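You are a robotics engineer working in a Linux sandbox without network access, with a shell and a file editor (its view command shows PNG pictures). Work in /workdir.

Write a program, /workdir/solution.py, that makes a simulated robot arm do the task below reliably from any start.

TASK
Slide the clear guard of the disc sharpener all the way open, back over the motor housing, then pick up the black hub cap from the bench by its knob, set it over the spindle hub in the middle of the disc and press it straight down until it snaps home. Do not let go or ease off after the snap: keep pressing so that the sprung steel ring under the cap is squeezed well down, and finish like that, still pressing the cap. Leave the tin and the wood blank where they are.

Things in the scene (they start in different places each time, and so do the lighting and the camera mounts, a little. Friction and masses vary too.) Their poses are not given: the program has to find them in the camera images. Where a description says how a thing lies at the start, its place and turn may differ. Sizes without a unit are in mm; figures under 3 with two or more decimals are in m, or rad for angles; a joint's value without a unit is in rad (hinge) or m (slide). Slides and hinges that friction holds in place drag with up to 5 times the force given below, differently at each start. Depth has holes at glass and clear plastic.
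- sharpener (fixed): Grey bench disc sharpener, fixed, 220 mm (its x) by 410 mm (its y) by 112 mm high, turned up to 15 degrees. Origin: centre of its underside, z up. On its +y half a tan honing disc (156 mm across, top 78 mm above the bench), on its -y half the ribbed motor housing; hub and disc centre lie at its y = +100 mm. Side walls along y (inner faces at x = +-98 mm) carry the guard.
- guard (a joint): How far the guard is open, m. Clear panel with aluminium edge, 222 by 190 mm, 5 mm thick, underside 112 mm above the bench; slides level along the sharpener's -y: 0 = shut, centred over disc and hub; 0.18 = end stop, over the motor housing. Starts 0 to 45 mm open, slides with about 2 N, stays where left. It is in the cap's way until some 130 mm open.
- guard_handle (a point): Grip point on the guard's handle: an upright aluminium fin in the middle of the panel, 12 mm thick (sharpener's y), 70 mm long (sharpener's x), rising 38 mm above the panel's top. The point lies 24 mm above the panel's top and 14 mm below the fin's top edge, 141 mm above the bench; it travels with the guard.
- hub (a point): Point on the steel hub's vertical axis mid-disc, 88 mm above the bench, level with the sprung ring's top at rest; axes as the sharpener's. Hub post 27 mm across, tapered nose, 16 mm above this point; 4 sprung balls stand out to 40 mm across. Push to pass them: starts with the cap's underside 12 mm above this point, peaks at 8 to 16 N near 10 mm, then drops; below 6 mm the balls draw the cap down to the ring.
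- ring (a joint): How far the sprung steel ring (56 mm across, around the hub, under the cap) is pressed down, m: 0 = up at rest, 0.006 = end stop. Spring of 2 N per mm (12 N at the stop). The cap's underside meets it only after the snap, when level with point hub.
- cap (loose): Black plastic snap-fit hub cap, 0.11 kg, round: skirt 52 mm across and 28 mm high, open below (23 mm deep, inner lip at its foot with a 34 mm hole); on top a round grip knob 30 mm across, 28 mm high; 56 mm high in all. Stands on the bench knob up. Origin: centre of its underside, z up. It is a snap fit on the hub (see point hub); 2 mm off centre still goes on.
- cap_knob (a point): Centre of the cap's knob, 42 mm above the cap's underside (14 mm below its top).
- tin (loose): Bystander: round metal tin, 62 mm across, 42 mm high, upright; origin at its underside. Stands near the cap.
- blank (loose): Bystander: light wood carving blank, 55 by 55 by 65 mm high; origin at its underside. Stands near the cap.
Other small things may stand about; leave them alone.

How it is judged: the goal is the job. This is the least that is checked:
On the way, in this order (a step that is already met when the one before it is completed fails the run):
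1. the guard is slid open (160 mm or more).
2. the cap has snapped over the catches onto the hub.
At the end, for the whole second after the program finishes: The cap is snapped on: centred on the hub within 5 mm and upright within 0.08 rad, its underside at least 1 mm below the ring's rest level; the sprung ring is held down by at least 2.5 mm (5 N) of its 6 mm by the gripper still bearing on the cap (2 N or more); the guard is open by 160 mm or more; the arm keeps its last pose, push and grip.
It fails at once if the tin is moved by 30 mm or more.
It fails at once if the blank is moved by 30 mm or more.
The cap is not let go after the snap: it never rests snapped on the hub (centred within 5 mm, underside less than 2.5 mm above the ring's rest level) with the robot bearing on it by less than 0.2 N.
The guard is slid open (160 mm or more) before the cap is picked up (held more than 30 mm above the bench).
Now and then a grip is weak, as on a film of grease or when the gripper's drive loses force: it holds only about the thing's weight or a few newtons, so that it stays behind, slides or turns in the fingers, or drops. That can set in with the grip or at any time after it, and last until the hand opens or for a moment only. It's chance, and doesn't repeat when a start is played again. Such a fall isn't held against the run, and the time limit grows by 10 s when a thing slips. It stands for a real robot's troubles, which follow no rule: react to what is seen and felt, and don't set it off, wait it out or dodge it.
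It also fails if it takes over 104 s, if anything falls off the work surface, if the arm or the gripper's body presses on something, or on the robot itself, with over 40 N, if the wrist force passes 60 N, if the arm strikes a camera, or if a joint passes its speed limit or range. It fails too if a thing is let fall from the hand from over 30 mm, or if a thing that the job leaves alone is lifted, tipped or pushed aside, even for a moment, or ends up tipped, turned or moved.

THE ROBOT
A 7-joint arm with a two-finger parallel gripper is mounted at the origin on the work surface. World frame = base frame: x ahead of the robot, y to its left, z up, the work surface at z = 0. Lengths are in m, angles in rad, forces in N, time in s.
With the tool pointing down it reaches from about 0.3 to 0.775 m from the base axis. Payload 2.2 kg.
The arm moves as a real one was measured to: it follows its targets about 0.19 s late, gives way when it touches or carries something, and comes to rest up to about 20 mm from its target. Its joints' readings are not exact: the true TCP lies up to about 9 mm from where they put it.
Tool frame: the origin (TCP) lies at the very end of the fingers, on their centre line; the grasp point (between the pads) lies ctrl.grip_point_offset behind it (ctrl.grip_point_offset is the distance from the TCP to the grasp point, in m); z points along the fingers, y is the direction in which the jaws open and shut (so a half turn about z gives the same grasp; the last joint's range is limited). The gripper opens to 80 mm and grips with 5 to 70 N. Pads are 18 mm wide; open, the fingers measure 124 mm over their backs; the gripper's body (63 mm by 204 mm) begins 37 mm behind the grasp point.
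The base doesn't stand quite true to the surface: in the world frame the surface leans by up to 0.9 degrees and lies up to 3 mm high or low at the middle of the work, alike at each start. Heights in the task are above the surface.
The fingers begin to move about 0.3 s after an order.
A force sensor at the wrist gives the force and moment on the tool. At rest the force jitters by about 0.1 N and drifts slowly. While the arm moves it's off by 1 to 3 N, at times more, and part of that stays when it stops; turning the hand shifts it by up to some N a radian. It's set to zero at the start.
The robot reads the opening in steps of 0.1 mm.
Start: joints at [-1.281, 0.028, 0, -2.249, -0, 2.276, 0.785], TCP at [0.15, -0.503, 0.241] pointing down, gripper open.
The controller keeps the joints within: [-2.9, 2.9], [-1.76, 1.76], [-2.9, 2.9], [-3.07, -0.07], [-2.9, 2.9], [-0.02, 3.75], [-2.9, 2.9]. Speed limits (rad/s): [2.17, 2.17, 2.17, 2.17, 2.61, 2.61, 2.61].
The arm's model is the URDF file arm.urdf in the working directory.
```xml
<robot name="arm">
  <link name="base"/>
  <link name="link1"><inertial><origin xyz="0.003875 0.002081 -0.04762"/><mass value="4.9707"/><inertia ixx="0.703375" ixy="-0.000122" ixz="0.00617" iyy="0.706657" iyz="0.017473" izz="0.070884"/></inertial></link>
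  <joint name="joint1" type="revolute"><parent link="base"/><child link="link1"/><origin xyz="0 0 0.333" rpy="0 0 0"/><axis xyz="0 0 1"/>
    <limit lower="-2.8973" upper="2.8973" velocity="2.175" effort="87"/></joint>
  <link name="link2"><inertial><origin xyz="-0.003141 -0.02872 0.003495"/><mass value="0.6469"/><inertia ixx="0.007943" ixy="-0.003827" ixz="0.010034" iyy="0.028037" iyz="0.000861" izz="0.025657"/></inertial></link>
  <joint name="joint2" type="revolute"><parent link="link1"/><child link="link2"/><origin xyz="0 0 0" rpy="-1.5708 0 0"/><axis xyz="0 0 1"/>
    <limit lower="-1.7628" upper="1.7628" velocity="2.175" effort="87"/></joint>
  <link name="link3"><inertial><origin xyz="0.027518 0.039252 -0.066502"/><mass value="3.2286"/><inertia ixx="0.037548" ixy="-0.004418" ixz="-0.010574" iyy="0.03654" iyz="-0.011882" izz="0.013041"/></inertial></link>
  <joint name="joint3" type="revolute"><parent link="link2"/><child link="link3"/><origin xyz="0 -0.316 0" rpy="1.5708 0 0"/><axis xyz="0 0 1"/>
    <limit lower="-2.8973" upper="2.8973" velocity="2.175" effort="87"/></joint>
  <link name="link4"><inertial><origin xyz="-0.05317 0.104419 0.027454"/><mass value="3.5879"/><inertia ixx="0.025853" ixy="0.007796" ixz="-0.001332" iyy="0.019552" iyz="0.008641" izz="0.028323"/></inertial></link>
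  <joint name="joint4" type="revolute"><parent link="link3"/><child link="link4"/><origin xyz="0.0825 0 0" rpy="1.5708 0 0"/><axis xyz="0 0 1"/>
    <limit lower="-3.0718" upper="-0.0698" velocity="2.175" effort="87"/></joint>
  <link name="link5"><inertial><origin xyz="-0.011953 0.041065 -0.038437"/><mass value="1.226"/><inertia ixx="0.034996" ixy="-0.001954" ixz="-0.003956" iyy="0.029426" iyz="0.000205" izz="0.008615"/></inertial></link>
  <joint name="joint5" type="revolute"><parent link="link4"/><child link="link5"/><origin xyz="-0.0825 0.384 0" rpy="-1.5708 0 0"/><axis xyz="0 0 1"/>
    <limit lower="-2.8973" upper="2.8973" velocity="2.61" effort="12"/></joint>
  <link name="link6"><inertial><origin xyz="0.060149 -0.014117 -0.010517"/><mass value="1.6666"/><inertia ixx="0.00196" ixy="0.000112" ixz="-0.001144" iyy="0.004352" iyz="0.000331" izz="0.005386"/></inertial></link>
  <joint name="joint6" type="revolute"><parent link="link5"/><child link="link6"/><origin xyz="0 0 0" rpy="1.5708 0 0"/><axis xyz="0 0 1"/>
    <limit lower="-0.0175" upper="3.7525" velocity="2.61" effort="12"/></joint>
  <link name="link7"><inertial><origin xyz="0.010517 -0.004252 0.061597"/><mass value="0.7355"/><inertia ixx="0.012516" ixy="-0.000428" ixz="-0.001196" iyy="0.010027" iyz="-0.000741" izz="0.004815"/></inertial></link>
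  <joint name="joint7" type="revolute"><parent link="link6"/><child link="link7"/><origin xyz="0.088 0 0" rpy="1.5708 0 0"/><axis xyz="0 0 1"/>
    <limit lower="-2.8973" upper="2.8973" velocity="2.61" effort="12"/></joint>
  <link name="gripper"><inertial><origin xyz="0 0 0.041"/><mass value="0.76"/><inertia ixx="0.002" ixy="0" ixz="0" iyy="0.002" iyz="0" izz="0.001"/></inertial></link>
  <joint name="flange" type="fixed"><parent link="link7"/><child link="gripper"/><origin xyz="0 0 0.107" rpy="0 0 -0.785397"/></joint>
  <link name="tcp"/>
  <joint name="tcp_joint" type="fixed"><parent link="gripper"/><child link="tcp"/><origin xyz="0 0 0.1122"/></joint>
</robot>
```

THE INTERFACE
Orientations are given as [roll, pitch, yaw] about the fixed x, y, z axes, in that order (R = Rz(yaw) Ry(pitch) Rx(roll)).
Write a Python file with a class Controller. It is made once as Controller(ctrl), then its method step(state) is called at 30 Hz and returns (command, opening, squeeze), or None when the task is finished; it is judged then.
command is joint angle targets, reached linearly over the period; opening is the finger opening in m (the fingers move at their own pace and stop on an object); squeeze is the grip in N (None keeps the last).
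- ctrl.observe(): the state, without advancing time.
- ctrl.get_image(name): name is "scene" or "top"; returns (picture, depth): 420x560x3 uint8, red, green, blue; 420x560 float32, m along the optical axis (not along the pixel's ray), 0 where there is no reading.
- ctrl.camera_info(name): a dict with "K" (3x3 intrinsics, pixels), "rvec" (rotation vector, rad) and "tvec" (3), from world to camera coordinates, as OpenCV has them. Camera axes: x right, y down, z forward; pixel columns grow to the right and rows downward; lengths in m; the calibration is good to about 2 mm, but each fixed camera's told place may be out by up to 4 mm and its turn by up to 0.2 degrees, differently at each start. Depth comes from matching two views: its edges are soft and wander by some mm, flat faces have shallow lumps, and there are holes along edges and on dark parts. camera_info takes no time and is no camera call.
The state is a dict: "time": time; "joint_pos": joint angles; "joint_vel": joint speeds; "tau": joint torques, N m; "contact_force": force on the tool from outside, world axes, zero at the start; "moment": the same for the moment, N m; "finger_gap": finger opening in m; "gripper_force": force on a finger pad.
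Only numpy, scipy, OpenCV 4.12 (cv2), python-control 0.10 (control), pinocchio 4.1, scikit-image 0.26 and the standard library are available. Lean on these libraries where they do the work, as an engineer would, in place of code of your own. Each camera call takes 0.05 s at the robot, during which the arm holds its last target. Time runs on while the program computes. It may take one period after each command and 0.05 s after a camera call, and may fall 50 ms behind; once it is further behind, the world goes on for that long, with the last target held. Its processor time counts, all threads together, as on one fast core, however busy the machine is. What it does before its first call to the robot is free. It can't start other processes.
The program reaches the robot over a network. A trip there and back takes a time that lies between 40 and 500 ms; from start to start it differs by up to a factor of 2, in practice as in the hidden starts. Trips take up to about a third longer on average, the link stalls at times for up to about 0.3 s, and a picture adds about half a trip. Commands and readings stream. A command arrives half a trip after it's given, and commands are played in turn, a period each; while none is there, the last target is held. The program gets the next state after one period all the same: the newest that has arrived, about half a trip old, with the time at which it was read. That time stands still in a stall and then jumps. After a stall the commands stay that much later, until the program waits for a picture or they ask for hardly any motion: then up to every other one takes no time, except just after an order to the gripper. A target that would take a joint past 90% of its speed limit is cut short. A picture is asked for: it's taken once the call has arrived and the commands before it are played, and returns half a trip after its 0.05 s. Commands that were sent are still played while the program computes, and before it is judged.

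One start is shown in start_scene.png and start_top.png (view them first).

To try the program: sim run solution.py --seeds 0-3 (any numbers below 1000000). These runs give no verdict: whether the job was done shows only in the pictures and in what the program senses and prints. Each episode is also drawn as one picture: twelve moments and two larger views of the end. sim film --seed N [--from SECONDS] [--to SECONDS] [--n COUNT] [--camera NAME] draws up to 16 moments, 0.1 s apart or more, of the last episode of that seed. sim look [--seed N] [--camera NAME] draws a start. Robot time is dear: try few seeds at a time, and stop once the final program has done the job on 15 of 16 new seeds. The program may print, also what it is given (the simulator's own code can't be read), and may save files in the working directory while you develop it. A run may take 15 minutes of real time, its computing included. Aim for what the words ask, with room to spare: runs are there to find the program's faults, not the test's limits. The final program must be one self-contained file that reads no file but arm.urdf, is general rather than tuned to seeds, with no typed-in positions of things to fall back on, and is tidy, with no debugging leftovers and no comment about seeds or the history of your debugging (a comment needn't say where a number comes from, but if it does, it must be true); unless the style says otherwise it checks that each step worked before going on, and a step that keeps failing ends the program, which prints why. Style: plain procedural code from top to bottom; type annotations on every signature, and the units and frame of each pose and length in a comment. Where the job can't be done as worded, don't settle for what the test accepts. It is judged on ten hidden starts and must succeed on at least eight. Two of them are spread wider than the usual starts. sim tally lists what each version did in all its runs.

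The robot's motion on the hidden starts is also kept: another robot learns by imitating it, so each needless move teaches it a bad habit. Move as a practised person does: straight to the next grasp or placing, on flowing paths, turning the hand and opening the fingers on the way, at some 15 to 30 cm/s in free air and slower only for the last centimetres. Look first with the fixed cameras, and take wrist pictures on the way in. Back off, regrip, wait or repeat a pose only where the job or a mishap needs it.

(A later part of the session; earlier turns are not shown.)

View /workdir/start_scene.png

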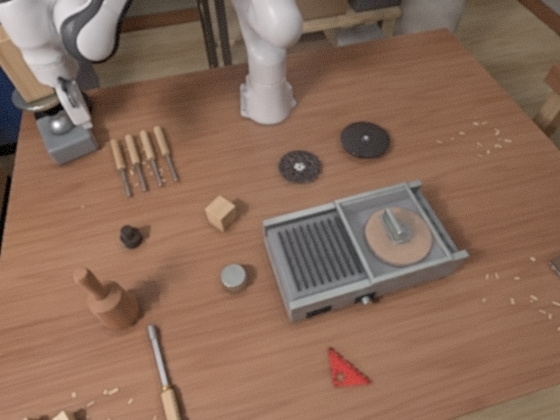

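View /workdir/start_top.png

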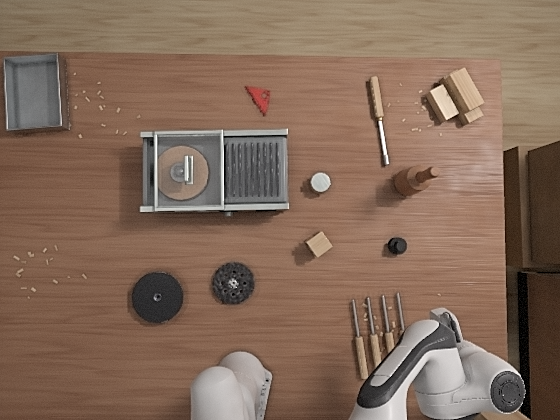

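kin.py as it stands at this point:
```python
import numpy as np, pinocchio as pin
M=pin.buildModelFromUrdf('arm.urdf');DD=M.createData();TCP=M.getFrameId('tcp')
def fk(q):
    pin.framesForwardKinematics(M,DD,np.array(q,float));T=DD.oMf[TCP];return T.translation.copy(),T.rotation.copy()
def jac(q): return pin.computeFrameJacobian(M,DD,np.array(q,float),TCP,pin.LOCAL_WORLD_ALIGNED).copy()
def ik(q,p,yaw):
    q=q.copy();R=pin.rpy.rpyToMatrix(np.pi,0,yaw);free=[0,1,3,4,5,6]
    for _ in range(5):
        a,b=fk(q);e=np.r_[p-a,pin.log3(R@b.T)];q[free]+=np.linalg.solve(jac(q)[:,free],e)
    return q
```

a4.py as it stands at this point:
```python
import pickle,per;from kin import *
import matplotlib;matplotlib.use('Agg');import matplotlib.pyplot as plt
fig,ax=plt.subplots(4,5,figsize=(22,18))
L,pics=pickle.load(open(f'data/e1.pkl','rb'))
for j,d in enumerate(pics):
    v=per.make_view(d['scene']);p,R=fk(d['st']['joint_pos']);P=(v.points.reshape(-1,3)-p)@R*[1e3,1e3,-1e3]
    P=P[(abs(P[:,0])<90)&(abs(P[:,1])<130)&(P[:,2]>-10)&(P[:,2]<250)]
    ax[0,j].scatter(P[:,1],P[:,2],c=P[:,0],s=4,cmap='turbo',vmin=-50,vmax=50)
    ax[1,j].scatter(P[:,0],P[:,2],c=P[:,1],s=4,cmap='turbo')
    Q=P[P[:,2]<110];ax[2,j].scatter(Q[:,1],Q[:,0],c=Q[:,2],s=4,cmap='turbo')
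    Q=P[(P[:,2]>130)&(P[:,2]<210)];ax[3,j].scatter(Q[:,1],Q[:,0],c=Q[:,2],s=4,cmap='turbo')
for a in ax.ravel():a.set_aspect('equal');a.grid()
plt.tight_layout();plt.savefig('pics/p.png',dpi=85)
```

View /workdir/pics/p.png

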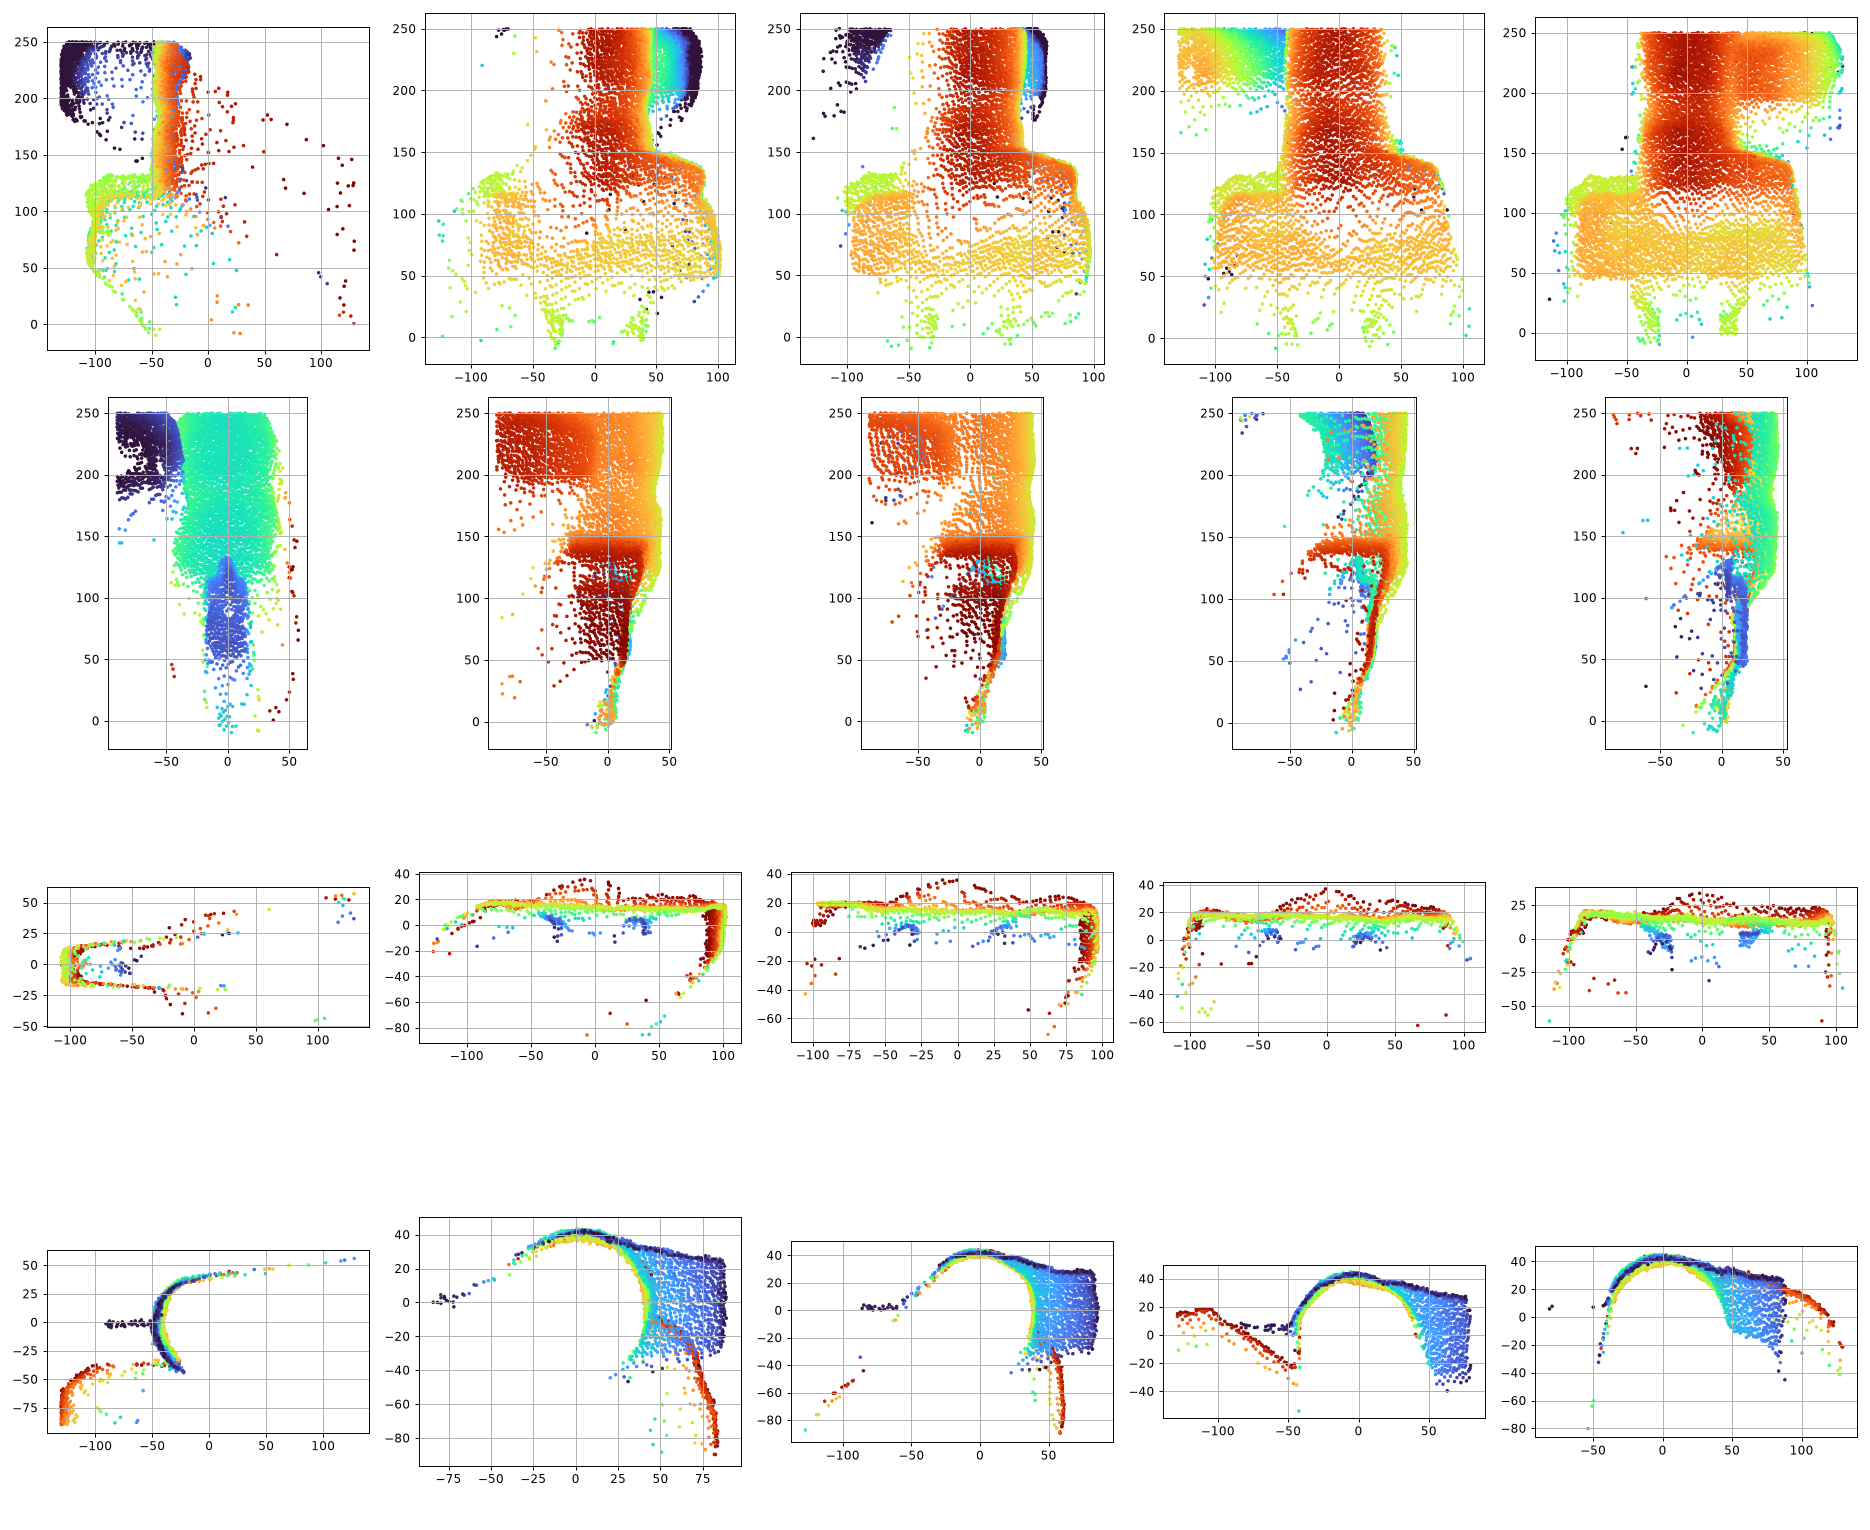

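```bash
cd /workdir; cat > a5.py <<'E'
import pickle,per;from kin import *
from scipy import optimize
np.set_printoptions(precision=1,suppress=True,linewidth=200)
for s in range(3):
  L,pics=pickle.load(open(f'data/e{s}.pkl','rb'))
  for j,d in enumerate(pics):
    v=per.make_view(d['scene']);p,R=fk(d['st']['joint_pos']);P=(v.points.reshape(-1,3)-p)@R*[1e3,1e3,-1e3]
    P=P[(abs(P[:,0])<90)&(abs(P[:,1])<130)&(P[:,2]>-10)&(P[:,2]<350)]
    e=((v.eye-p)@R)[:2];e/=np.linalg.norm(e);r=np.hypot(P[:,0],P[:,1]);o=[]
    for a,b in ((155,175),(215,250),(250,280)):
        Q=P[(P[:,2]>a)&(P[:,2]<b)&(r<58)&(P[:,:2]@e>.55*r)]
        f=optimize.least_squares(lambda c:np.linalg.norm(Q[:,:2]-c,axis=1)-43,[0,0],loss='cauchy')
        f2=optimize.least_squares(lambda c:np.linalg.norm(Q[:,:2]-c[:2],axis=1)-c[2],[0,0,43],loss='cauchy')
        o+=[(R@np.r_[f.x,0])[:2],f2.x[2:]]
    Q=P-np.r_[f.x,0];S=Q[(abs(Q[:,0])<18)&(abs(Q[:,1]-66)<10)&(abs(Q[:,2]-145)<20)]
    F=Q[(abs(Q[:,1])<80)&(abs(Q[:,2]-72)<12)&(abs(Q[:,0]-15)<15)]
    print(s,p*1e3,*o,'ledge %.1f'%np.median(S[:,2]) if len(S) else '',len(S),'face %.1f'%np.median(F[:,0]),'bench %.1f'%(v.bench@np.r_[p[:2],1]*1e3))
E
python3 a5.py
```

```text
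0 [ 149.9 -502.6  237.3] [-2.   4.7] [38.3] [-1.7  1.4] [42.3] [-3.8  2. ] [42.4]  0 face 19.4 bench 1.4
0 [558.5 218.1 193.8] [-3.4 -2.5] [42.6] [-1.5 -2.1] [48.] [-2.8 -0.7] [40.9] ledge 149.6 183 face 14.9 bench 10.8
0 [565.1  41.7 191.9] [-3.  -1.3] [44.3] [-2.8 -3.1] [42.7] [-4.5 -0.1] [40.3] ledge 149.5 201 face 15.6 bench 9.0
0 [ 495.8 -297.   126.3] [-3.  1.] [41.] [-3.7 -0.9] [44.8] [-6.7 -1.9] [39.6] ledge 146.7 138 face 18.8 bench 5.4
0 [557.5 218.4 193.9] [-3.6 -2.6] [41.4] [-1.8 -2.8] [47.6] [-4.2 -1.6] [47.2] ledge 150.1 130 face 15.2 bench 10.7
1 [ 149.9 -502.7  237.3] [2.5 1.2] [44.] [1.5 1. ] [43.1] [-2.2  3.3] [45.4]  0 face 22.2 bench -6.1
1 [558.5 218.1 193.8] [-0.8 -0.9] [42.7] [-0.2 -1.7] [46.3] [-3.4 -1. ] [43.2] ledge 143.0 191 face 17.1 bench 4.6
1 [565.1  41.7 191.9] [-0.9  1. ] [44.6] [-1.  -0.4] [43.8] [-2.5  0.8] [39.5] ledge 142.6 192 face 17.2 bench 3.1
1 [ 495.8 -297.   126.3] [-0.6  2. ] [41.3] [-0.5  1.9] [41.5] [-3.9 -0.4] [39.] ledge 141.4 154 face 20.7 bench -0.7
1 [557.5 218.3 194. ] [-0.5 -0.6] [43.9] [-0.6 -1.7] [46.6] [-3.1 -0.5] [50.3] ledge 144.9 150 face 15.7 bench 4.7
2 [ 149.9 -502.6  237.3] [-0.3  1.8] [45.3] [-2.3  1.5] [43.7] [-2.4  4.8] [56.]  0 face 19.7 bench -8.1
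2 [558.5 218.1 193.8] [-3.8  2.4] [46.2] [-2.1  1.5] [47.3] [-4.6  2.1] [44.9] ledge 143.5 195 face 17.3 bench 3.6
2 [565.1  41.7 191.9] [-3.5  2.3] [44.9] [-0.7  2.4] [43.8] [-4.9  3.4] [37.8] ledge 141.9 197 face 16.4 bench 1.8
2 [ 495.8 -296.9  126.3] [-2.6  4.6] [45.] [-3.2  2.4] [39.6] [-6.3  2.6] [39.1] ledge 140.3 133 face 20.1 bench -2.6
2 [557.5 218.4 193.9] [-3.6  2.1] [40.] [-2.3  0.9] [49.7] [-5.8  2. ] [46.6] ledge 144.0 141 face 16.9 bench 3.5
```

```bash
cd /workdir; cat > solution.py <<'E'
"""Open the sharpener's guard, fetch the hub cap, snap it on and keep pressing.

Units are m, rad, N and s throughout. Frames:
  world   the robot's base frame, as the joint readings give it;
  view    the world frame as one camera's calibration gives it (some mm off);
  tool    origin at the TCP, z along the fingers, y along the jaws' travel.
A "height" is measured up from the bench. A "pose" is the TCP's
[x, y, z, roll, pitch, yaw] in the world frame (m, rad).
"""
from dataclasses import dataclass
from typing import Any, Callable, Generator, NamedTuple, Optional

import cv2
import numpy as np
import pinocchio as pin
from scipy import ndimage, optimize

Array = np.ndarray
Command = tuple[Array, float, float]  # joint targets (rad), opening (m), squeeze (N)
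Steps = Generator[Command, None, Any]  # yields one command a period

PERIOD = 1 / 30  # s
TRIES = 3

# The sharpener and the cap, m.
PANEL_HEIGHT = 0.117
WINDOW_HALF = np.array([0.0995, 0.0855])  # clear part of the guard, sharpener's x and y
HANDLE_HEIGHT = 0.141
FIN_TOP_HEIGHT = 0.155
FIN_THICKNESS = 0.012
GUARD_STROKE = 0.18
DISC_HEIGHT = 0.078
DISC_RADIUS = 0.078
HUB_TO_END = 0.305  # from the hub to the sharpener's -y end
HUB_HEIGHT = 0.088
POST_HEIGHT = 0.104
RING_STROKE = 0.006
SKIRT_RADIUS = 0.026
SKIRT_LENGTH = 0.028
CAP_LENGTH = 0.056
KNOB_WIDTH = 0.030
KNOB_CENTRE = 0.042  # above the cap's underside

# The wrist as the depth pictures show it, m, tool frame.
WRIST_RADIUS = 0.043
LEDGE_Y = 0.066  # middle of the ledge beside the wrist
LEDGE_BEHIND = 0.142  # its top face, behind the TCP

# The arm's servo, identified from logged motion: a spring and damper at each joint,
# another pair at the flange, dry friction, and some weight that it leaves uncarried.
JOINT_SPRING = np.diag([40.0, 30, 50, 25, 35, 25, 10])  # N m/rad
JOINT_DAMPER = np.diag([4.0, 6, 5, 5, 3, 2, 1])  # N m s/rad
FLANGE_SPRING = np.diag([400.0, 400, 400, 15, 15, 15])  # N/m, N m/rad
FLANGE_DAMPER = np.diag([37.0, 37, 37, 2, 2, 2])  # N s/m, N m s/rad
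JOINT_FRICTION = np.array([0.7, 1.08, 0.6, 0.87, 0.7, 0.75, 0.44])  # N m
TORQUE_BIAS = np.array([0.1, -2.3, 0.2, 0.85, 0.0, 0.1, 0.09])  # N m
DRIVEN = [0, 1, 3, 4, 5, 6]  # joint 3 is redundant and stays where it is

FAST, NEAR, SLOW = 0.28, 0.15, 0.04  # m/s
TURN_RATE = 1.2  # rad/s
CAP_WEIGHT = 1.1  # N
PRESS_FORCE = 17.0  # N

MODEL = pin.buildModelFromUrdf("arm.urdf")
DATA = MODEL.createData()
TCP = MODEL.getFrameId("tcp")
FLANGE = MODEL.getFrameId("gripper")


class StepFailed(Exception):
    """A step of the job could not be done."""


class View(NamedTuple):
    """One picture with its geometry; lengths in m, view frame."""
    rgb: Array
    holes: Array  # true where there is no depth
    projection: Array  # 3x3, from a ray to homogeneous pixels
    eye: Array  # camera centre
    points: Array  # per pixel, nan at holes
    bench: Array  # the bench's z is bench @ [x, y, 1]
    heights: Array  # per pixel, nan at holes


class Sharpener(NamedTuple):
    """Where the sharpener stands, in the scene camera's view frame."""
    hub: Array  # xy, m
    yaw: float  # rad
    slide: Array  # xy unit vector along which the guard opens


@dataclass
class Robot:
    """The link to the robot and what was last asked of it."""
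    ctrl: Any
    state: dict
    pose: Array  # wanted pose
    joints: list[Array]  # wanted joint angles of the last three periods, rad
    shift: Array  # scene view frame minus world frame near the hand, m
    push: Array  # force that the tool is to exert, N, world axes
    opening: float = 0.08  # m
    squeeze: float = 40.0  # N


# ---------------------------------------------------------------- seeing

def look(robot: Robot, camera: str) -> View:
    """Take a picture and fit the bench's plane in it."""
    rgb, depth = robot.ctrl.get_image(camera)
    robot.state = robot.ctrl.observe()
    info = robot.ctrl.camera_info(camera)
    rotation = cv2.Rodrigues(np.array(info["rvec"], float))[0]
    projection = np.array(info["K"], float) @ rotation
    eye = -rotation.T @ np.ravel(info["tvec"])
    rows, cols = np.indices(depth.shape)
    z = np.where(depth > 0, depth, np.nan)
    points = np.dstack([cols * z, rows * z, z]) @ np.linalg.inv(projection).T + eye

    low = points[::3, ::3].reshape(-1, 3)
    low = low[(low[:, 0] > 0.25) & (np.hypot(low[:, 0], low[:, 1]) < 0.8) & (abs(low[:, 2]) < 0.03)]
    terms = np.c_[low[:, :2], np.ones(len(low))]
    flat = np.ones(len(low), bool)
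    for tolerance in (0.008, 0.005, 0.004, 0.004):  # m
        bench = np.linalg.lstsq(terms[flat], low[flat, 2], rcond=None)[0]
        flat = abs(terms @ bench - low[:, 2]) < tolerance
    heights = points @ np.r_[-bench[:2], 1] - bench[2]
    return View(rgb.astype(np.float32), depth <= 0, projection, eye, points, bench, heights)


def above(view: View, xy: Array, height: float) -> Array:
    """The points at xy and a height over the bench (m, view frame)."""
    z = xy @ view.bench[:2] + view.bench[2] + height
    return np.concatenate([xy, z[..., None]], axis=-1)


def sample(view: View, image: Array, points: Array) -> Array:
    """The image's values where a 2-D grid of points (m, view frame) appears."""
    pixels = (points - view.eye) @ view.projection.T
    pixels = (pixels[..., :2] / pixels[..., 2:]).astype(np.float32)
    return cv2.remap(image.astype(np.float32), pixels, None, cv2.INTER_LINEAR)


def turn(yaw: float) -> Array:
    """2x2 rotation by yaw (rad)."""
    return np.array([[np.cos(yaw), -np.sin(yaw)], [np.sin(yaw), np.cos(yaw)]])


def window_misfit(fit: Array, edge: Array) -> Array:
    """Distances (m) of edge points from the rectangle [x, y, yaw, half x, half y]."""
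    return (abs((edge - fit[:2]) @ turn(fit[2])) - fit[3:]).max(axis=1)


def find_guard(view: View) -> Array:
    """The guard's [x, y, yaw] (m, rad, view frame), from the hole it makes in the depth."""
    holes = cv2.morphologyEx(view.holes.astype(np.uint8), cv2.MORPH_OPEN, np.ones((5, 5), np.uint8))
    up = np.r_[-view.bench[:2], 1]
    for contour in cv2.findContours(holes, cv2.RETR_EXTERNAL, cv2.CHAIN_APPROX_NONE)[0]:
        if len(contour) < 100:
            continue
        rays = np.c_[contour[:, 0], np.ones(len(contour))] @ np.linalg.inv(view.projection).T
        reach = (view.bench[2] + PANEL_HEIGHT - view.eye @ up) / (rays @ up)
        edge = (view.eye + rays * reach[:, None])[:, :2]
        centre, _, degrees = cv2.minAreaRect(edge.astype(np.float32))
        guess = [*centre, np.radians((degrees + 45) % 90 - 45), *WINDOW_HALF]
        fit = optimize.least_squares(window_misfit, guess, args=(edge,), loss="cauchy", f_scale=0.0015).x
        if np.all(abs(fit[3:] - WINDOW_HALF) < 0.008):
            return fit[:3]
    raise StepFailed("the guard is not to be seen")


def circle_misfit(centre: Array, points: Array, radius: float) -> Array:
    """Distances (m) of xy points from a circle."""
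    return np.linalg.norm(points - centre, axis=1) - radius


def find_disc(view: View, centre: Array) -> Array:
    """The tan disc's centre, given a guess within 30 mm (xy, m, view frame)."""
    warmth = view.rgb[..., 0] - view.rgb[..., 2]
    angles = np.linspace(0, 2 * np.pi, 120, endpoint=False)
    spokes = np.c_[np.cos(angles), np.sin(angles)]
    for span in (0.035, 0.012):  # m searched on either side of the rim
        radii = DISC_RADIUS + np.arange(-span, span, 0.0005)
        profiles = sample(view, warmth, above(view, centre + spokes[:, None] * radii[:, None], DISC_HEIGHT))
        fall = -ndimage.gaussian_filter1d(profiles, 4, order=1, mode="nearest")
        clear = fall.max(axis=1) > 0.5 * np.median(fall.max(axis=1))
        rim = (centre + spokes * radii[fall.argmax(axis=1), None])[clear]
        fit = optimize.least_squares(circle_misfit, centre, args=(rim, DISC_RADIUS), loss="cauchy", f_scale=0.0015)
        centre = fit.x
    if np.sum(abs(fit.fun) < 0.002) < len(spokes) / 3:
        raise StepFailed("the honing disc is not to be seen")
    return centre


def guard_travel(view: View, sharpener: Sharpener) -> float:
    """How far the guard is open (m); the hand may hide a part of it."""
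    along = np.arange(-0.12, 0.30, 0.001)  # m from the hub
    across = np.linspace(-0.09, 0.09, 40)[:, None] * turn(sharpener.yaw)[:, 0]
    grid = sharpener.hub + along[:, None, None] * sharpener.slide + across
    clear = sample(view, view.holes, above(view, grid, PANEL_HEIGHT)).mean(axis=1)
    match = ndimage.uniform_filter1d(np.minimum(clear, 0.3), round(2000 * WINDOW_HALF[1]), mode="constant")
    return float(along[match > match.max() - 0.004].mean())


def find_cap(view: View) -> Array:
    """The centre of the standing cap's underside (m, view frame)."""
    reach = np.hypot(view.points[..., 0], view.points[..., 1])
    labels, _ = ndimage.label((view.heights > 0.018) & (reach > 0.25) & (reach < 0.85))
    found = []
    for label, box in enumerate(ndimage.find_objects(labels), 1):
        blob = labels[box] == label
        if blob.sum() < 60:
            continue
        heights, xy = view.heights[box][blob], view.points[box][blob][:, :2]
        top = np.percentile(heights, 95)
        if abs(top - CAP_LENGTH) < 0.007 and np.ptp(xy, axis=0).max() < 0.075:
            found.append((np.median(view.rgb[box][blob]), *xy[heights > top - 0.012].mean(axis=0)))
    if not found:
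        raise StepFailed("no upright cap is to be seen")
    return above(view, np.array(min(found)[1:]), 0.0)


def measure_shift(robot: Robot, view: View) -> None:
    """Compare the wrist in a scene picture with where the joint readings put it."""
    tool = tool_frame(robot.state["joint_pos"])
    local = (view.points[~view.holes] - tool.translation) @ tool.rotation  # m, tool frame
    local = local[np.hypot(local[:, 0], local[:, 1]) < 0.1]
    xy, behind = local[:, :2], -local[:, 2]
    radius = np.linalg.norm(xy, axis=1)
    to_eye = ((view.eye - tool.translation) @ tool.rotation)[:2]
    facing = xy @ to_eye > 0.55 * radius * np.linalg.norm(to_eye)
    round_part = (abs(behind - 0.165) < 0.01) | (abs(behind - 0.232) < 0.018)
    wrist = xy[facing & round_part & (radius < WRIST_RADIUS + 0.018)]
    if len(wrist) < 100:
        return
    axis = optimize.least_squares(circle_misfit, [0, 0], args=(wrist, WRIST_RADIUS), loss="cauchy", f_scale=0.001).x
    ledge = np.all(abs(xy - axis - [0, LEDGE_Y]) < [0.018, 0.01], axis=1) & (abs(behind - LEDGE_BEHIND) < 0.02)
    robot.shift[:2] = tool.rotation[:2, :2] @ axis
    if ledge.sum() > 60:
        robot.shift[2] = np.median(behind[ledge]) - LEDGE_BEHIND


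def choose_grasp_yaw(view: View, cap: Array, liked: float) -> float:
    """The yaw (rad) nearest the liked one with room for the hand at the cap (m, view frame)."""
    others = view.points[view.heights > 0.015] - cap
    distance = np.hypot(others[:, 0], others[:, 1])
    others = others[(distance > SKIRT_RADIUS + 0.01) & (distance < 0.18) & (others[:, 2] < 0.3)]
    # Fingers and body: half x, half y (tool frame), and their foot above the cap's underside, m.
    parts = ((0.012, 0.052, KNOB_CENTRE - 0.009), (0.032, 0.102, KNOB_CENTRE + 0.037))
    yaws = liked + np.radians(np.arange(-90, 91, 5))
    room = np.full(len(yaws), 0.03)  # m; more than this is of no use
    for i, yaw in enumerate(yaws):
        xy = abs(others[:, :2] @ turn(yaw))
        for half_x, half_y, foot in parts:
            outside = np.c_[xy - [half_x, half_y], 1.5 * (foot - others[:, 2])].clip(min=0)
            room[i] = np.linalg.norm(outside, axis=1).min(initial=room[i])
    return float(yaws[np.argmax(room - 0.005 * abs(yaws - liked))])


# ---------------------------------------------------------------- moving

def tool_frame(joints: Array) -> pin.SE3:
    """The tool frame in the world frame (m) at the given joint angles (rad)."""
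    pin.framesForwardKinematics(MODEL, DATA, np.asarray(joints, float))
    return DATA.oMf[TCP].copy()


def jacobian(joints: Array, frame: int) -> Array:
    """A frame's Jacobian, world axes."""
    return pin.computeFrameJacobian(MODEL, DATA, joints, frame, pin.LOCAL_WORLD_ALIGNED).copy()


def read_pose(state: dict) -> Array:
    """The pose that the joint readings give."""
    tool = tool_frame(state["joint_pos"])
    roll, pitch, yaw = pin.rpy.matrixToRpy(tool.rotation)
    return np.r_[tool.translation, roll % (2 * np.pi), pitch, yaw]


def grasp_pose(robot: Robot, point: Array, yaw: float) -> Array:
    """The pose, pointing down, that puts the grasp point at a point (m, scene view frame)."""
    return np.r_[point - robot.shift - [0, 0, robot.ctrl.grip_point_offset], np.pi, 0, yaw]


def raised(pose: Array, rise: float) -> Array:
    """The pose moved up by rise (m)."""
    return pose + [0, 0, rise, 0, 0, 0]


def command(robot: Robot, pose: Array) -> Command:
    """One period's command towards a pose, offset for the servo's lag, friction and load."""
    joints = robot.joints[-1].copy()
    rotation = pin.rpy.rpyToMatrix(pose[3:])
    for _ in range(3):
        tool = tool_frame(joints)
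        error = np.r_[pose[:3] - tool.translation, pin.log3(rotation @ tool.rotation.T)]
        joints[DRIVEN] += np.linalg.solve(jacobian(joints, TCP)[:, DRIVEN], error)
    robot.pose, robot.joints = pose, robot.joints[1:] + [joints]

    before, now, after = robot.joints
    speed = (after - before) / (2 * PERIOD)
    acceleration = (after - 2 * now + before) / PERIOD**2
    flange = jacobian(now, FLANGE)
    torque = pin.rnea(MODEL, DATA, now, speed, acceleration).copy()
    torque += TORQUE_BIAS - pin.computeGeneralizedGravity(MODEL, DATA, now)
    torque += (JOINT_DAMPER + flange.T @ FLANGE_DAMPER @ flange) @ speed
    torque += JOINT_FRICTION * np.tanh(speed / 0.002)
    torque += jacobian(now, TCP)[:3].T @ robot.push
    target = now + np.linalg.solve(JOINT_SPRING + flange.T @ FLANGE_SPRING @ flange, torque)
    return target, robot.opening, robot.squeeze


def plan(start: Array, legs: list[tuple[Array, float]], blend: float = 0.6) -> Array:
    """One pose a period along legs of (end pose, m/s), corners rounded over blend (s)."""
    poses, times = [start], [0.0]
    for end, speed in legs:
        step = end - poses[-1]
        times.append(times[-1] + max(np.linalg.norm(step[:3]) / speed, abs(step[5]) / TURN_RATE, 1e-3))
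        poses.append(end)
    clock = np.arange(-blend / 2, times[-1] + blend / 2, PERIOD) + PERIOD
    sharp = np.array([np.interp(clock, times, column) for column in np.transpose(poses)]).T
    window = np.hanning(2 * round(blend / 2 / PERIOD) + 1)
    return ndimage.convolve1d(sharp, window / window.sum(), axis=0, mode="nearest")


def follow(robot: Robot, path: Array, alarm: Optional[Callable[[Robot], bool]] = None) -> Steps:
    """Run along the poses; returns False if the alarm cut it short."""
    for pose in path:
        if alarm and alarm(robot):
            return False
        yield command(robot, pose)
    return True


def relax(robot: Robot) -> None:
    """Stop pushing: take the place where the arm is as the wanted one."""
    robot.pose = read_pose(robot.state)
    robot.joints = [np.array(robot.state["joint_pos"], float)] * 3
    robot.push = np.zeros(3)


def work_fingers(robot: Robot, opening: float) -> Steps:
    """Order an opening (m); returns a scene view, taken while the fingers get going."""
    robot.opening = opening
    for _ in range(3):
        yield command(robot, robot.pose)
    view = look(robot, "scene")
    measure_shift(robot, view)
    return view


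def holds(robot: Robot, width: float) -> bool:
    """Whether the fingers have stopped on something of this width (m)."""
    return abs(robot.state["finger_gap"] - width) < 0.003


def await_grip(robot: Robot, width: float) -> Steps:
    """Wait for the fingers to shut; returns whether they hold something of this width (m)."""
    held_since = None
    for _ in range(round(2.0 / PERIOD)):
        yield command(robot, robot.pose)
        if robot.state["finger_gap"] < width - 0.005:
            return False
        if not holds(robot, width):
            held_since = None
        elif held_since is None:
            held_since = robot.state["time"]
        elif robot.state["time"] - held_since > 0.09:
            return True
    return False


def await_release(robot: Robot, width: float) -> Steps:
    """Wait until the opening fingers are off a thing of this width (m)."""
    for _ in range(round(2.0 / PERIOD)):
        if robot.state["finger_gap"] > width + 0.002:
            return
        yield command(robot, robot.pose)
    raise StepFailed("the fingers do not open")


# ---------------------------------------------------------------- the job

def survey(robot: Robot) -> tuple[View, View, Sharpener]:
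    top, scene = look(robot, "top"), look(robot, "scene")
    from_top, from_scene = find_guard(top), find_guard(scene)
    yaw = (from_top[2] + from_scene[2]) / 2
    slide = -turn(yaw)[:, 1]
    disagreement = above(scene, from_scene[:2], 0.0) - above(top, from_top[:2], 0.0)
    hub = find_disc(top, from_top[:2] - 0.022 * slide) + disagreement[:2]
    robot.shift = disagreement / 2
    return top, scene, Sharpener(hub, yaw, slide)


def handle_pose(robot: Robot, scene: View, sharpener: Sharpener, travel: float) -> Array:
    """The pose that grips the handle when the guard is open by travel (m)."""
    point = above(scene, sharpener.hub + travel * sharpener.slide, HANDLE_HEIGHT)
    return grasp_pose(robot, point, sharpener.yaw)


def open_guard(robot: Robot, scene: View, sharpener: Sharpener) -> Steps:
    """Grip the fin, slide the guard to its end stop and let go."""
    travel = guard_travel(scene, sharpener)
    handle = handle_pose(robot, scene, sharpener, travel)
    robot.opening = 0.05
    yield from follow(robot, plan(robot.pose, [(raised(handle, 0.06), FAST), (handle, NEAR)]))
    slide = np.r_[sharpener.slide, 0.0]
    for _ in range(TRIES):
        yield from work_fingers(robot, 0.0)
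        print("shift", robot.shift, travel)
        unloaded = np.array(robot.state["contact_force"])
        if (yield from await_grip(robot, FIN_THICKNESS)):
            left = (handle_pose(robot, scene, sharpener, GUARD_STROKE) - robot.pose)[:3] @ slide
            way = np.r_[sharpener.slide, scene.bench[:2] @ sharpener.slide, 0, 0, 0]
            legs = [(robot.pose + max(left - 0.01, 0) * way, NEAR), (robot.pose + (left + 0.007) * way, SLOW)]
            for pose in plan(robot.pose, legs):
                drag = np.clip((unloaded - robot.state["contact_force"]) @ slide, 0, 10)
                robot.push += 0.15 * (drag * slide - robot.push)
                yield command(robot, pose)
            robot.pose = robot.pose - 0.007 * way
            robot.push = np.zeros(3)
            command(robot, robot.pose); robot.joints = robot.joints[-1:] * 3
        view = yield from work_fingers(robot, 0.056)
        yield from await_release(robot, FIN_THICKNESS)
        relax(robot)
        travel = guard_travel(view, sharpener)
        print("shift", robot.shift, travel)
        if travel > GUARD_STROKE - 0.006:
            return
    raise StepFailed(f"the guard opens only {travel * 1000:.0f} mm")


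def job(robot: Robot) -> Steps:
    top, scene, sharpener = survey(robot)
    cap_top = find_cap(top)
    cap = find_cap(scene)
    to_eye = scene.eye[:2] - sharpener.hub
    hub_yaw = np.arctan2(to_eye[1], to_eye[0])
    yaw = choose_grasp_yaw(top, cap_top, (hub_yaw + sharpener.yaw) / 2)
    print(cap, cap_top + 2 * robot.shift, yaw)
    yield from open_guard(robot, scene, sharpener)

    knob = grasp_pose(robot, cap + [0, 0, KNOB_CENTRE], yaw)
    up = np.r_[robot.pose[:2], robot.pose[2] + 0.06, np.pi, 0, robot.pose[5]]
    over = raised(knob, 0.13)
    yield from follow(robot, plan(robot.pose, [(up, NEAR), (over, FAST), (raised(knob, 0.03), FAST), (knob, 0.1)]))
    yield from work_fingers(robot, 0.0)
    print("shift", robot.shift, "err", read_pose(robot.state) - knob)
    ok = yield from await_grip(robot, KNOB_WIDTH)
    robot.push = np.array([0, 0, CAP_WEIGHT])
    hover = grasp_pose(robot, above(scene, sharpener.hub, POST_HEIGHT + 0.02 + KNOB_CENTRE), hub_yaw)
    ok = yield from follow(robot, plan(robot.pose, [(raised(knob, 0.185), FAST), (raised(hover, 0.06), FAST), (hover, NEAR)]))
    view = yield from work_fingers(robot, 0.0)
    print("shift", robot.shift, "err", read_pose(robot.state) - hover)
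    seat = grasp_pose(robot, above(scene, sharpener.hub, HUB_HEIGHT - RING_STROKE + KNOB_CENTRE), hub_yaw)
    for pose in plan(robot.pose, [(raised(seat, 0.03), SLOW), (seat, 0.025)], 0.3):
        robot.push[2] = np.interp(pose[2] - seat[2], [0, 0.018], [-PRESS_FORCE, CAP_WEIGHT])
        yield command(robot, pose)
    for _ in range(30):
        yield command(robot, pose)
    look(robot, "scene")
    print("end", read_pose(robot.state) - seat, robot.state["contact_force"])


class Controller:
    """Plays the job, one command a period."""

    def __init__(self, ctrl: Any) -> None:
        state = ctrl.observe()
        joints = np.array(state["joint_pos"], float)
        self.robot = Robot(ctrl, state, read_pose(state), [joints] * 3, np.zeros(3), np.zeros(3))
        self.steps = job(self.robot)

    def step(self, state: dict) -> Optional[Command]:
        self.robot.state = state
        try:
            return next(self.steps, None)
        except StepFailed as failure:
            print(f"Stopped: {failure}.")
            return None
E
cat > wrap.py <<'E'

import pickle, time
np.set_printoptions(precision=4, suppress=True, linewidth=200)
class Spy:
    def __init__(s, c): s.c=c; s.pics=[]; s.grip_point_offset=c.grip_point_offset; s.observe=c.observe; s.camera_info=c.camera_info; s.log=[]
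    def get_image(s, n):
        r=s.c.get_image(n); s.pics.append(dict(name=n,img=r,info=s.c.camera_info(n),st=s.c.observe(),i=len(s.log))); return r
Base=Controller
class Controller(Base):
    def __init__(s, c): s.spy=Spy(c); super().__init__(s.spy)
    def step(s, st):
        try: r=super().step(st)
        except Exception:
            import traceback; print(traceback.format_exc()); r=None
        if r is None:
            f='data/r%d.pkl'%time.time_ns(); pickle.dump((s.spy.log,s.spy.pics),open(f,'wb')); print('LOG',f)
        else: s.spy.log.append((s.robot.state,r[0].copy(),r[1],s.robot.joints[1].copy(),s.robot.push.copy()))
        return r
E
cat > go.sh <<'E'
#!/bin/bash
cat solution.py $2 wrap.py > dev.py
sim run dev.py --seeds $1 > out.txt; grep -v LOG out.txt
awk '/^seed [0-9]+:/{s=$2; sub(":","",s)} /LOG/{system("mv " $2 " data/run" s ".pkl")}' out.txt
E
cat > lg.py <<'E'
import pickle,sys,types,numpy as np,cv2,solution as S
import matplotlib;matplotlib.use('Agg');import matplotlib.pyplot as plt
np.set_printoptions(precision=1,suppress=True,linewidth=200)
def load(s): return pickle.load(open(f'data/run{s}.pkl','rb'))
def view(d):
    r=types.SimpleNamespace(ctrl=types.SimpleNamespace(get_image=lambda n:d['img'],observe=lambda:d['st'],camera_info=lambda n:d['info'],grip_point_offset=.0088),shift=np.zeros(3))
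    return r,S.look(r,'')
def align(L,pics):
    ts=np.array([l[0]['time'] for l in L]);t=np.arange(len(L))/30;off=ts-t;tt=t.copy()
    q=np.array([l[0]['joint_pos'] for l in L]);c=np.array([l[3] for l in L])
    b=sorted({0,len(L),*[p['i'] for p in pics]})
    for a,e in zip(b,b[1:]):
        x=ts[a:e]-np.median(off[a:e]);ds=np.arange(.1,.8,.002)
        er=[sum(((np.interp(x-d,t[a:e],c[a:e,k])-q[a:e,k])**2).sum() for k in (0,1,3)) for d in ds];tt[a:e]=np.maximum(x-ds[np.argmin(er)],t[a])
    return tt
if __name__=='__main__':
    ss=sys.argv[1:];fig,ax=plt.subplots(6,len(ss),figsize=(20,15),squeeze=False,sharex='col')
    for j,s in enumerate(ss):
        L,pics=load(s);t=np.arange(len(L))/30;tt=align(L,pics)
        p=np.array([S.read_pose(l[0]) for l in L]);r=np.array([S.read_pose({'joint_pos':l[3]}) for l in L]);ri=np.array([np.interp(tt,t,x) for x in r.T]).T
        ax[0,j].plot(t,p[:,:3]);ax[0,j].plot(t,[np.linalg.norm(S.jacobian(l[0]['joint_pos'],S.TCP)[:3]@l[0]['joint_vel']) for l in L],'k');ax[0,j].set_title(s)
        ax[1,j].plot(t,np.clip((p-ri)[:,:3]*1e3,-15,15));ax[2,j].plot(t,(p-ri)[:,3:]*1e3);ax[3,j].plot(t,[l[0]['contact_force'] for l in L])
        ax[4,j].plot(t,[[l[0]['finger_gap']*1e3,l[0]['gripper_force'],l[2]*1e3] for l in L]);ax[5,j].plot(t[-130:],(np.c_[p[:,:3],r[:,2]]-p[-1,[0,1,2,2]])[-130:]*1e3);ax[5,j].set_ylim(-8,45)
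        for a in ax[:,j]:
            a.grid();[a.axvline(d['i']/30,c='y') for d in pics]
    plt.tight_layout();plt.savefig('pics/p.png',dpi=90)
E
chmod +x go.sh; ./go.sh 0-2; python3 lg.py 0 1 2
```

View /workdir/pics/p.png

```text
seed 0: ran (20.37 s)
  peaks (forces smoothed over 0.04 s; joint_speed as a share of its limit): {'wrist_N': 31.58, 'joint_speed': 0.32}
  printed:
    [ 0.5028 -0.2437  0.0058] [ 0.5022 -0.2404  0.006 ] -0.46263321541256464
    shift [-0.0023 -0.0028  0.0073] 0.037000000000000144
    shift [-0.0033 -0.0026  0.006 ] 0.17950000000000027
    shift [-0.0046 -0.0003  0.0082] err [ 0.0013 -0.0004  0.0006  0.0001 -0.0007  0.0014]
    shift [-0.0029 -0.0033  0.0085] err [-0.0006  0.0003 -0.0011 -0.0027  0.0008 -0.0028]
    end [ 0.0015 -0.0015  0.0022  0.003  -0.0029 -0.0019] [-4.5064 -1.2028 19.2949]
seed 1: ran (20.82 s)
  peaks (forces smoothed over 0.04 s; joint_speed as a share of its limit): {'wrist_N': 26.43, 'joint_speed': 0.36}
  printed:
    [ 0.4587 -0.1381  0.0003] [ 0.4545 -0.1425 -0.0004] -1.034283914687022
    shift [-0.0013 -0.0026  0.0001] 0.013500000000000123
    shift [-0.0006 -0.0006  0.0004] 0.17950000000000027
    shift [-0.002   0.0001  0.0004] err [ 0.0017 -0.      0.0006 -0.0009 -0.     -0.0005]
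    shift [-0.0001 -0.0025  0.0029] err [-0.0004 -0.0002 -0.0003 -0.0027 -0.0017 -0.0006]
    end [ 0.0014 -0.0009  0.0019  0.0031 -0.0029 -0.0005] [-0.3115  0.3725 17.5926]
seed 2: ran (19.18 s)
  peaks (forces smoothed over 0.04 s; joint_speed as a share of its limit): {'wrist_N': 31.69, 'joint_speed': 0.33}
  printed:
    [ 0.6229 -0.1842 -0.0001] [ 0.621  -0.1825  0.0013] -0.8470338006974825
    shift [-0.0029  0.0014  0.0006] 0.027000000000000135
    shift [-0.0029  0.0008  0.0013] 0.18000000000000027
    shift [-0.0036  0.0039  0.0013] err [ 0.0014  0.0002  0.0033  0.0009 -0.002  -0.0022]
    shift [-0.0026  0.0017  0.0008] err [-0.0005  0.0002 -0.0003 -0.002  -0.0002 -0.0015]
    end [ 0.0009  0.0006  0.0008  0.0035 -0.0019  0.0012] [-2.0344 -0.5448 18.4267]
seed 0 drawn, picture: /workdir/pics/film_16_0.png
seed 1 drawn, picture: /workdir/pics/film_16_1.png
seed 2 drawn, picture: /workdir/pics/film_16_2.png
3 run
```

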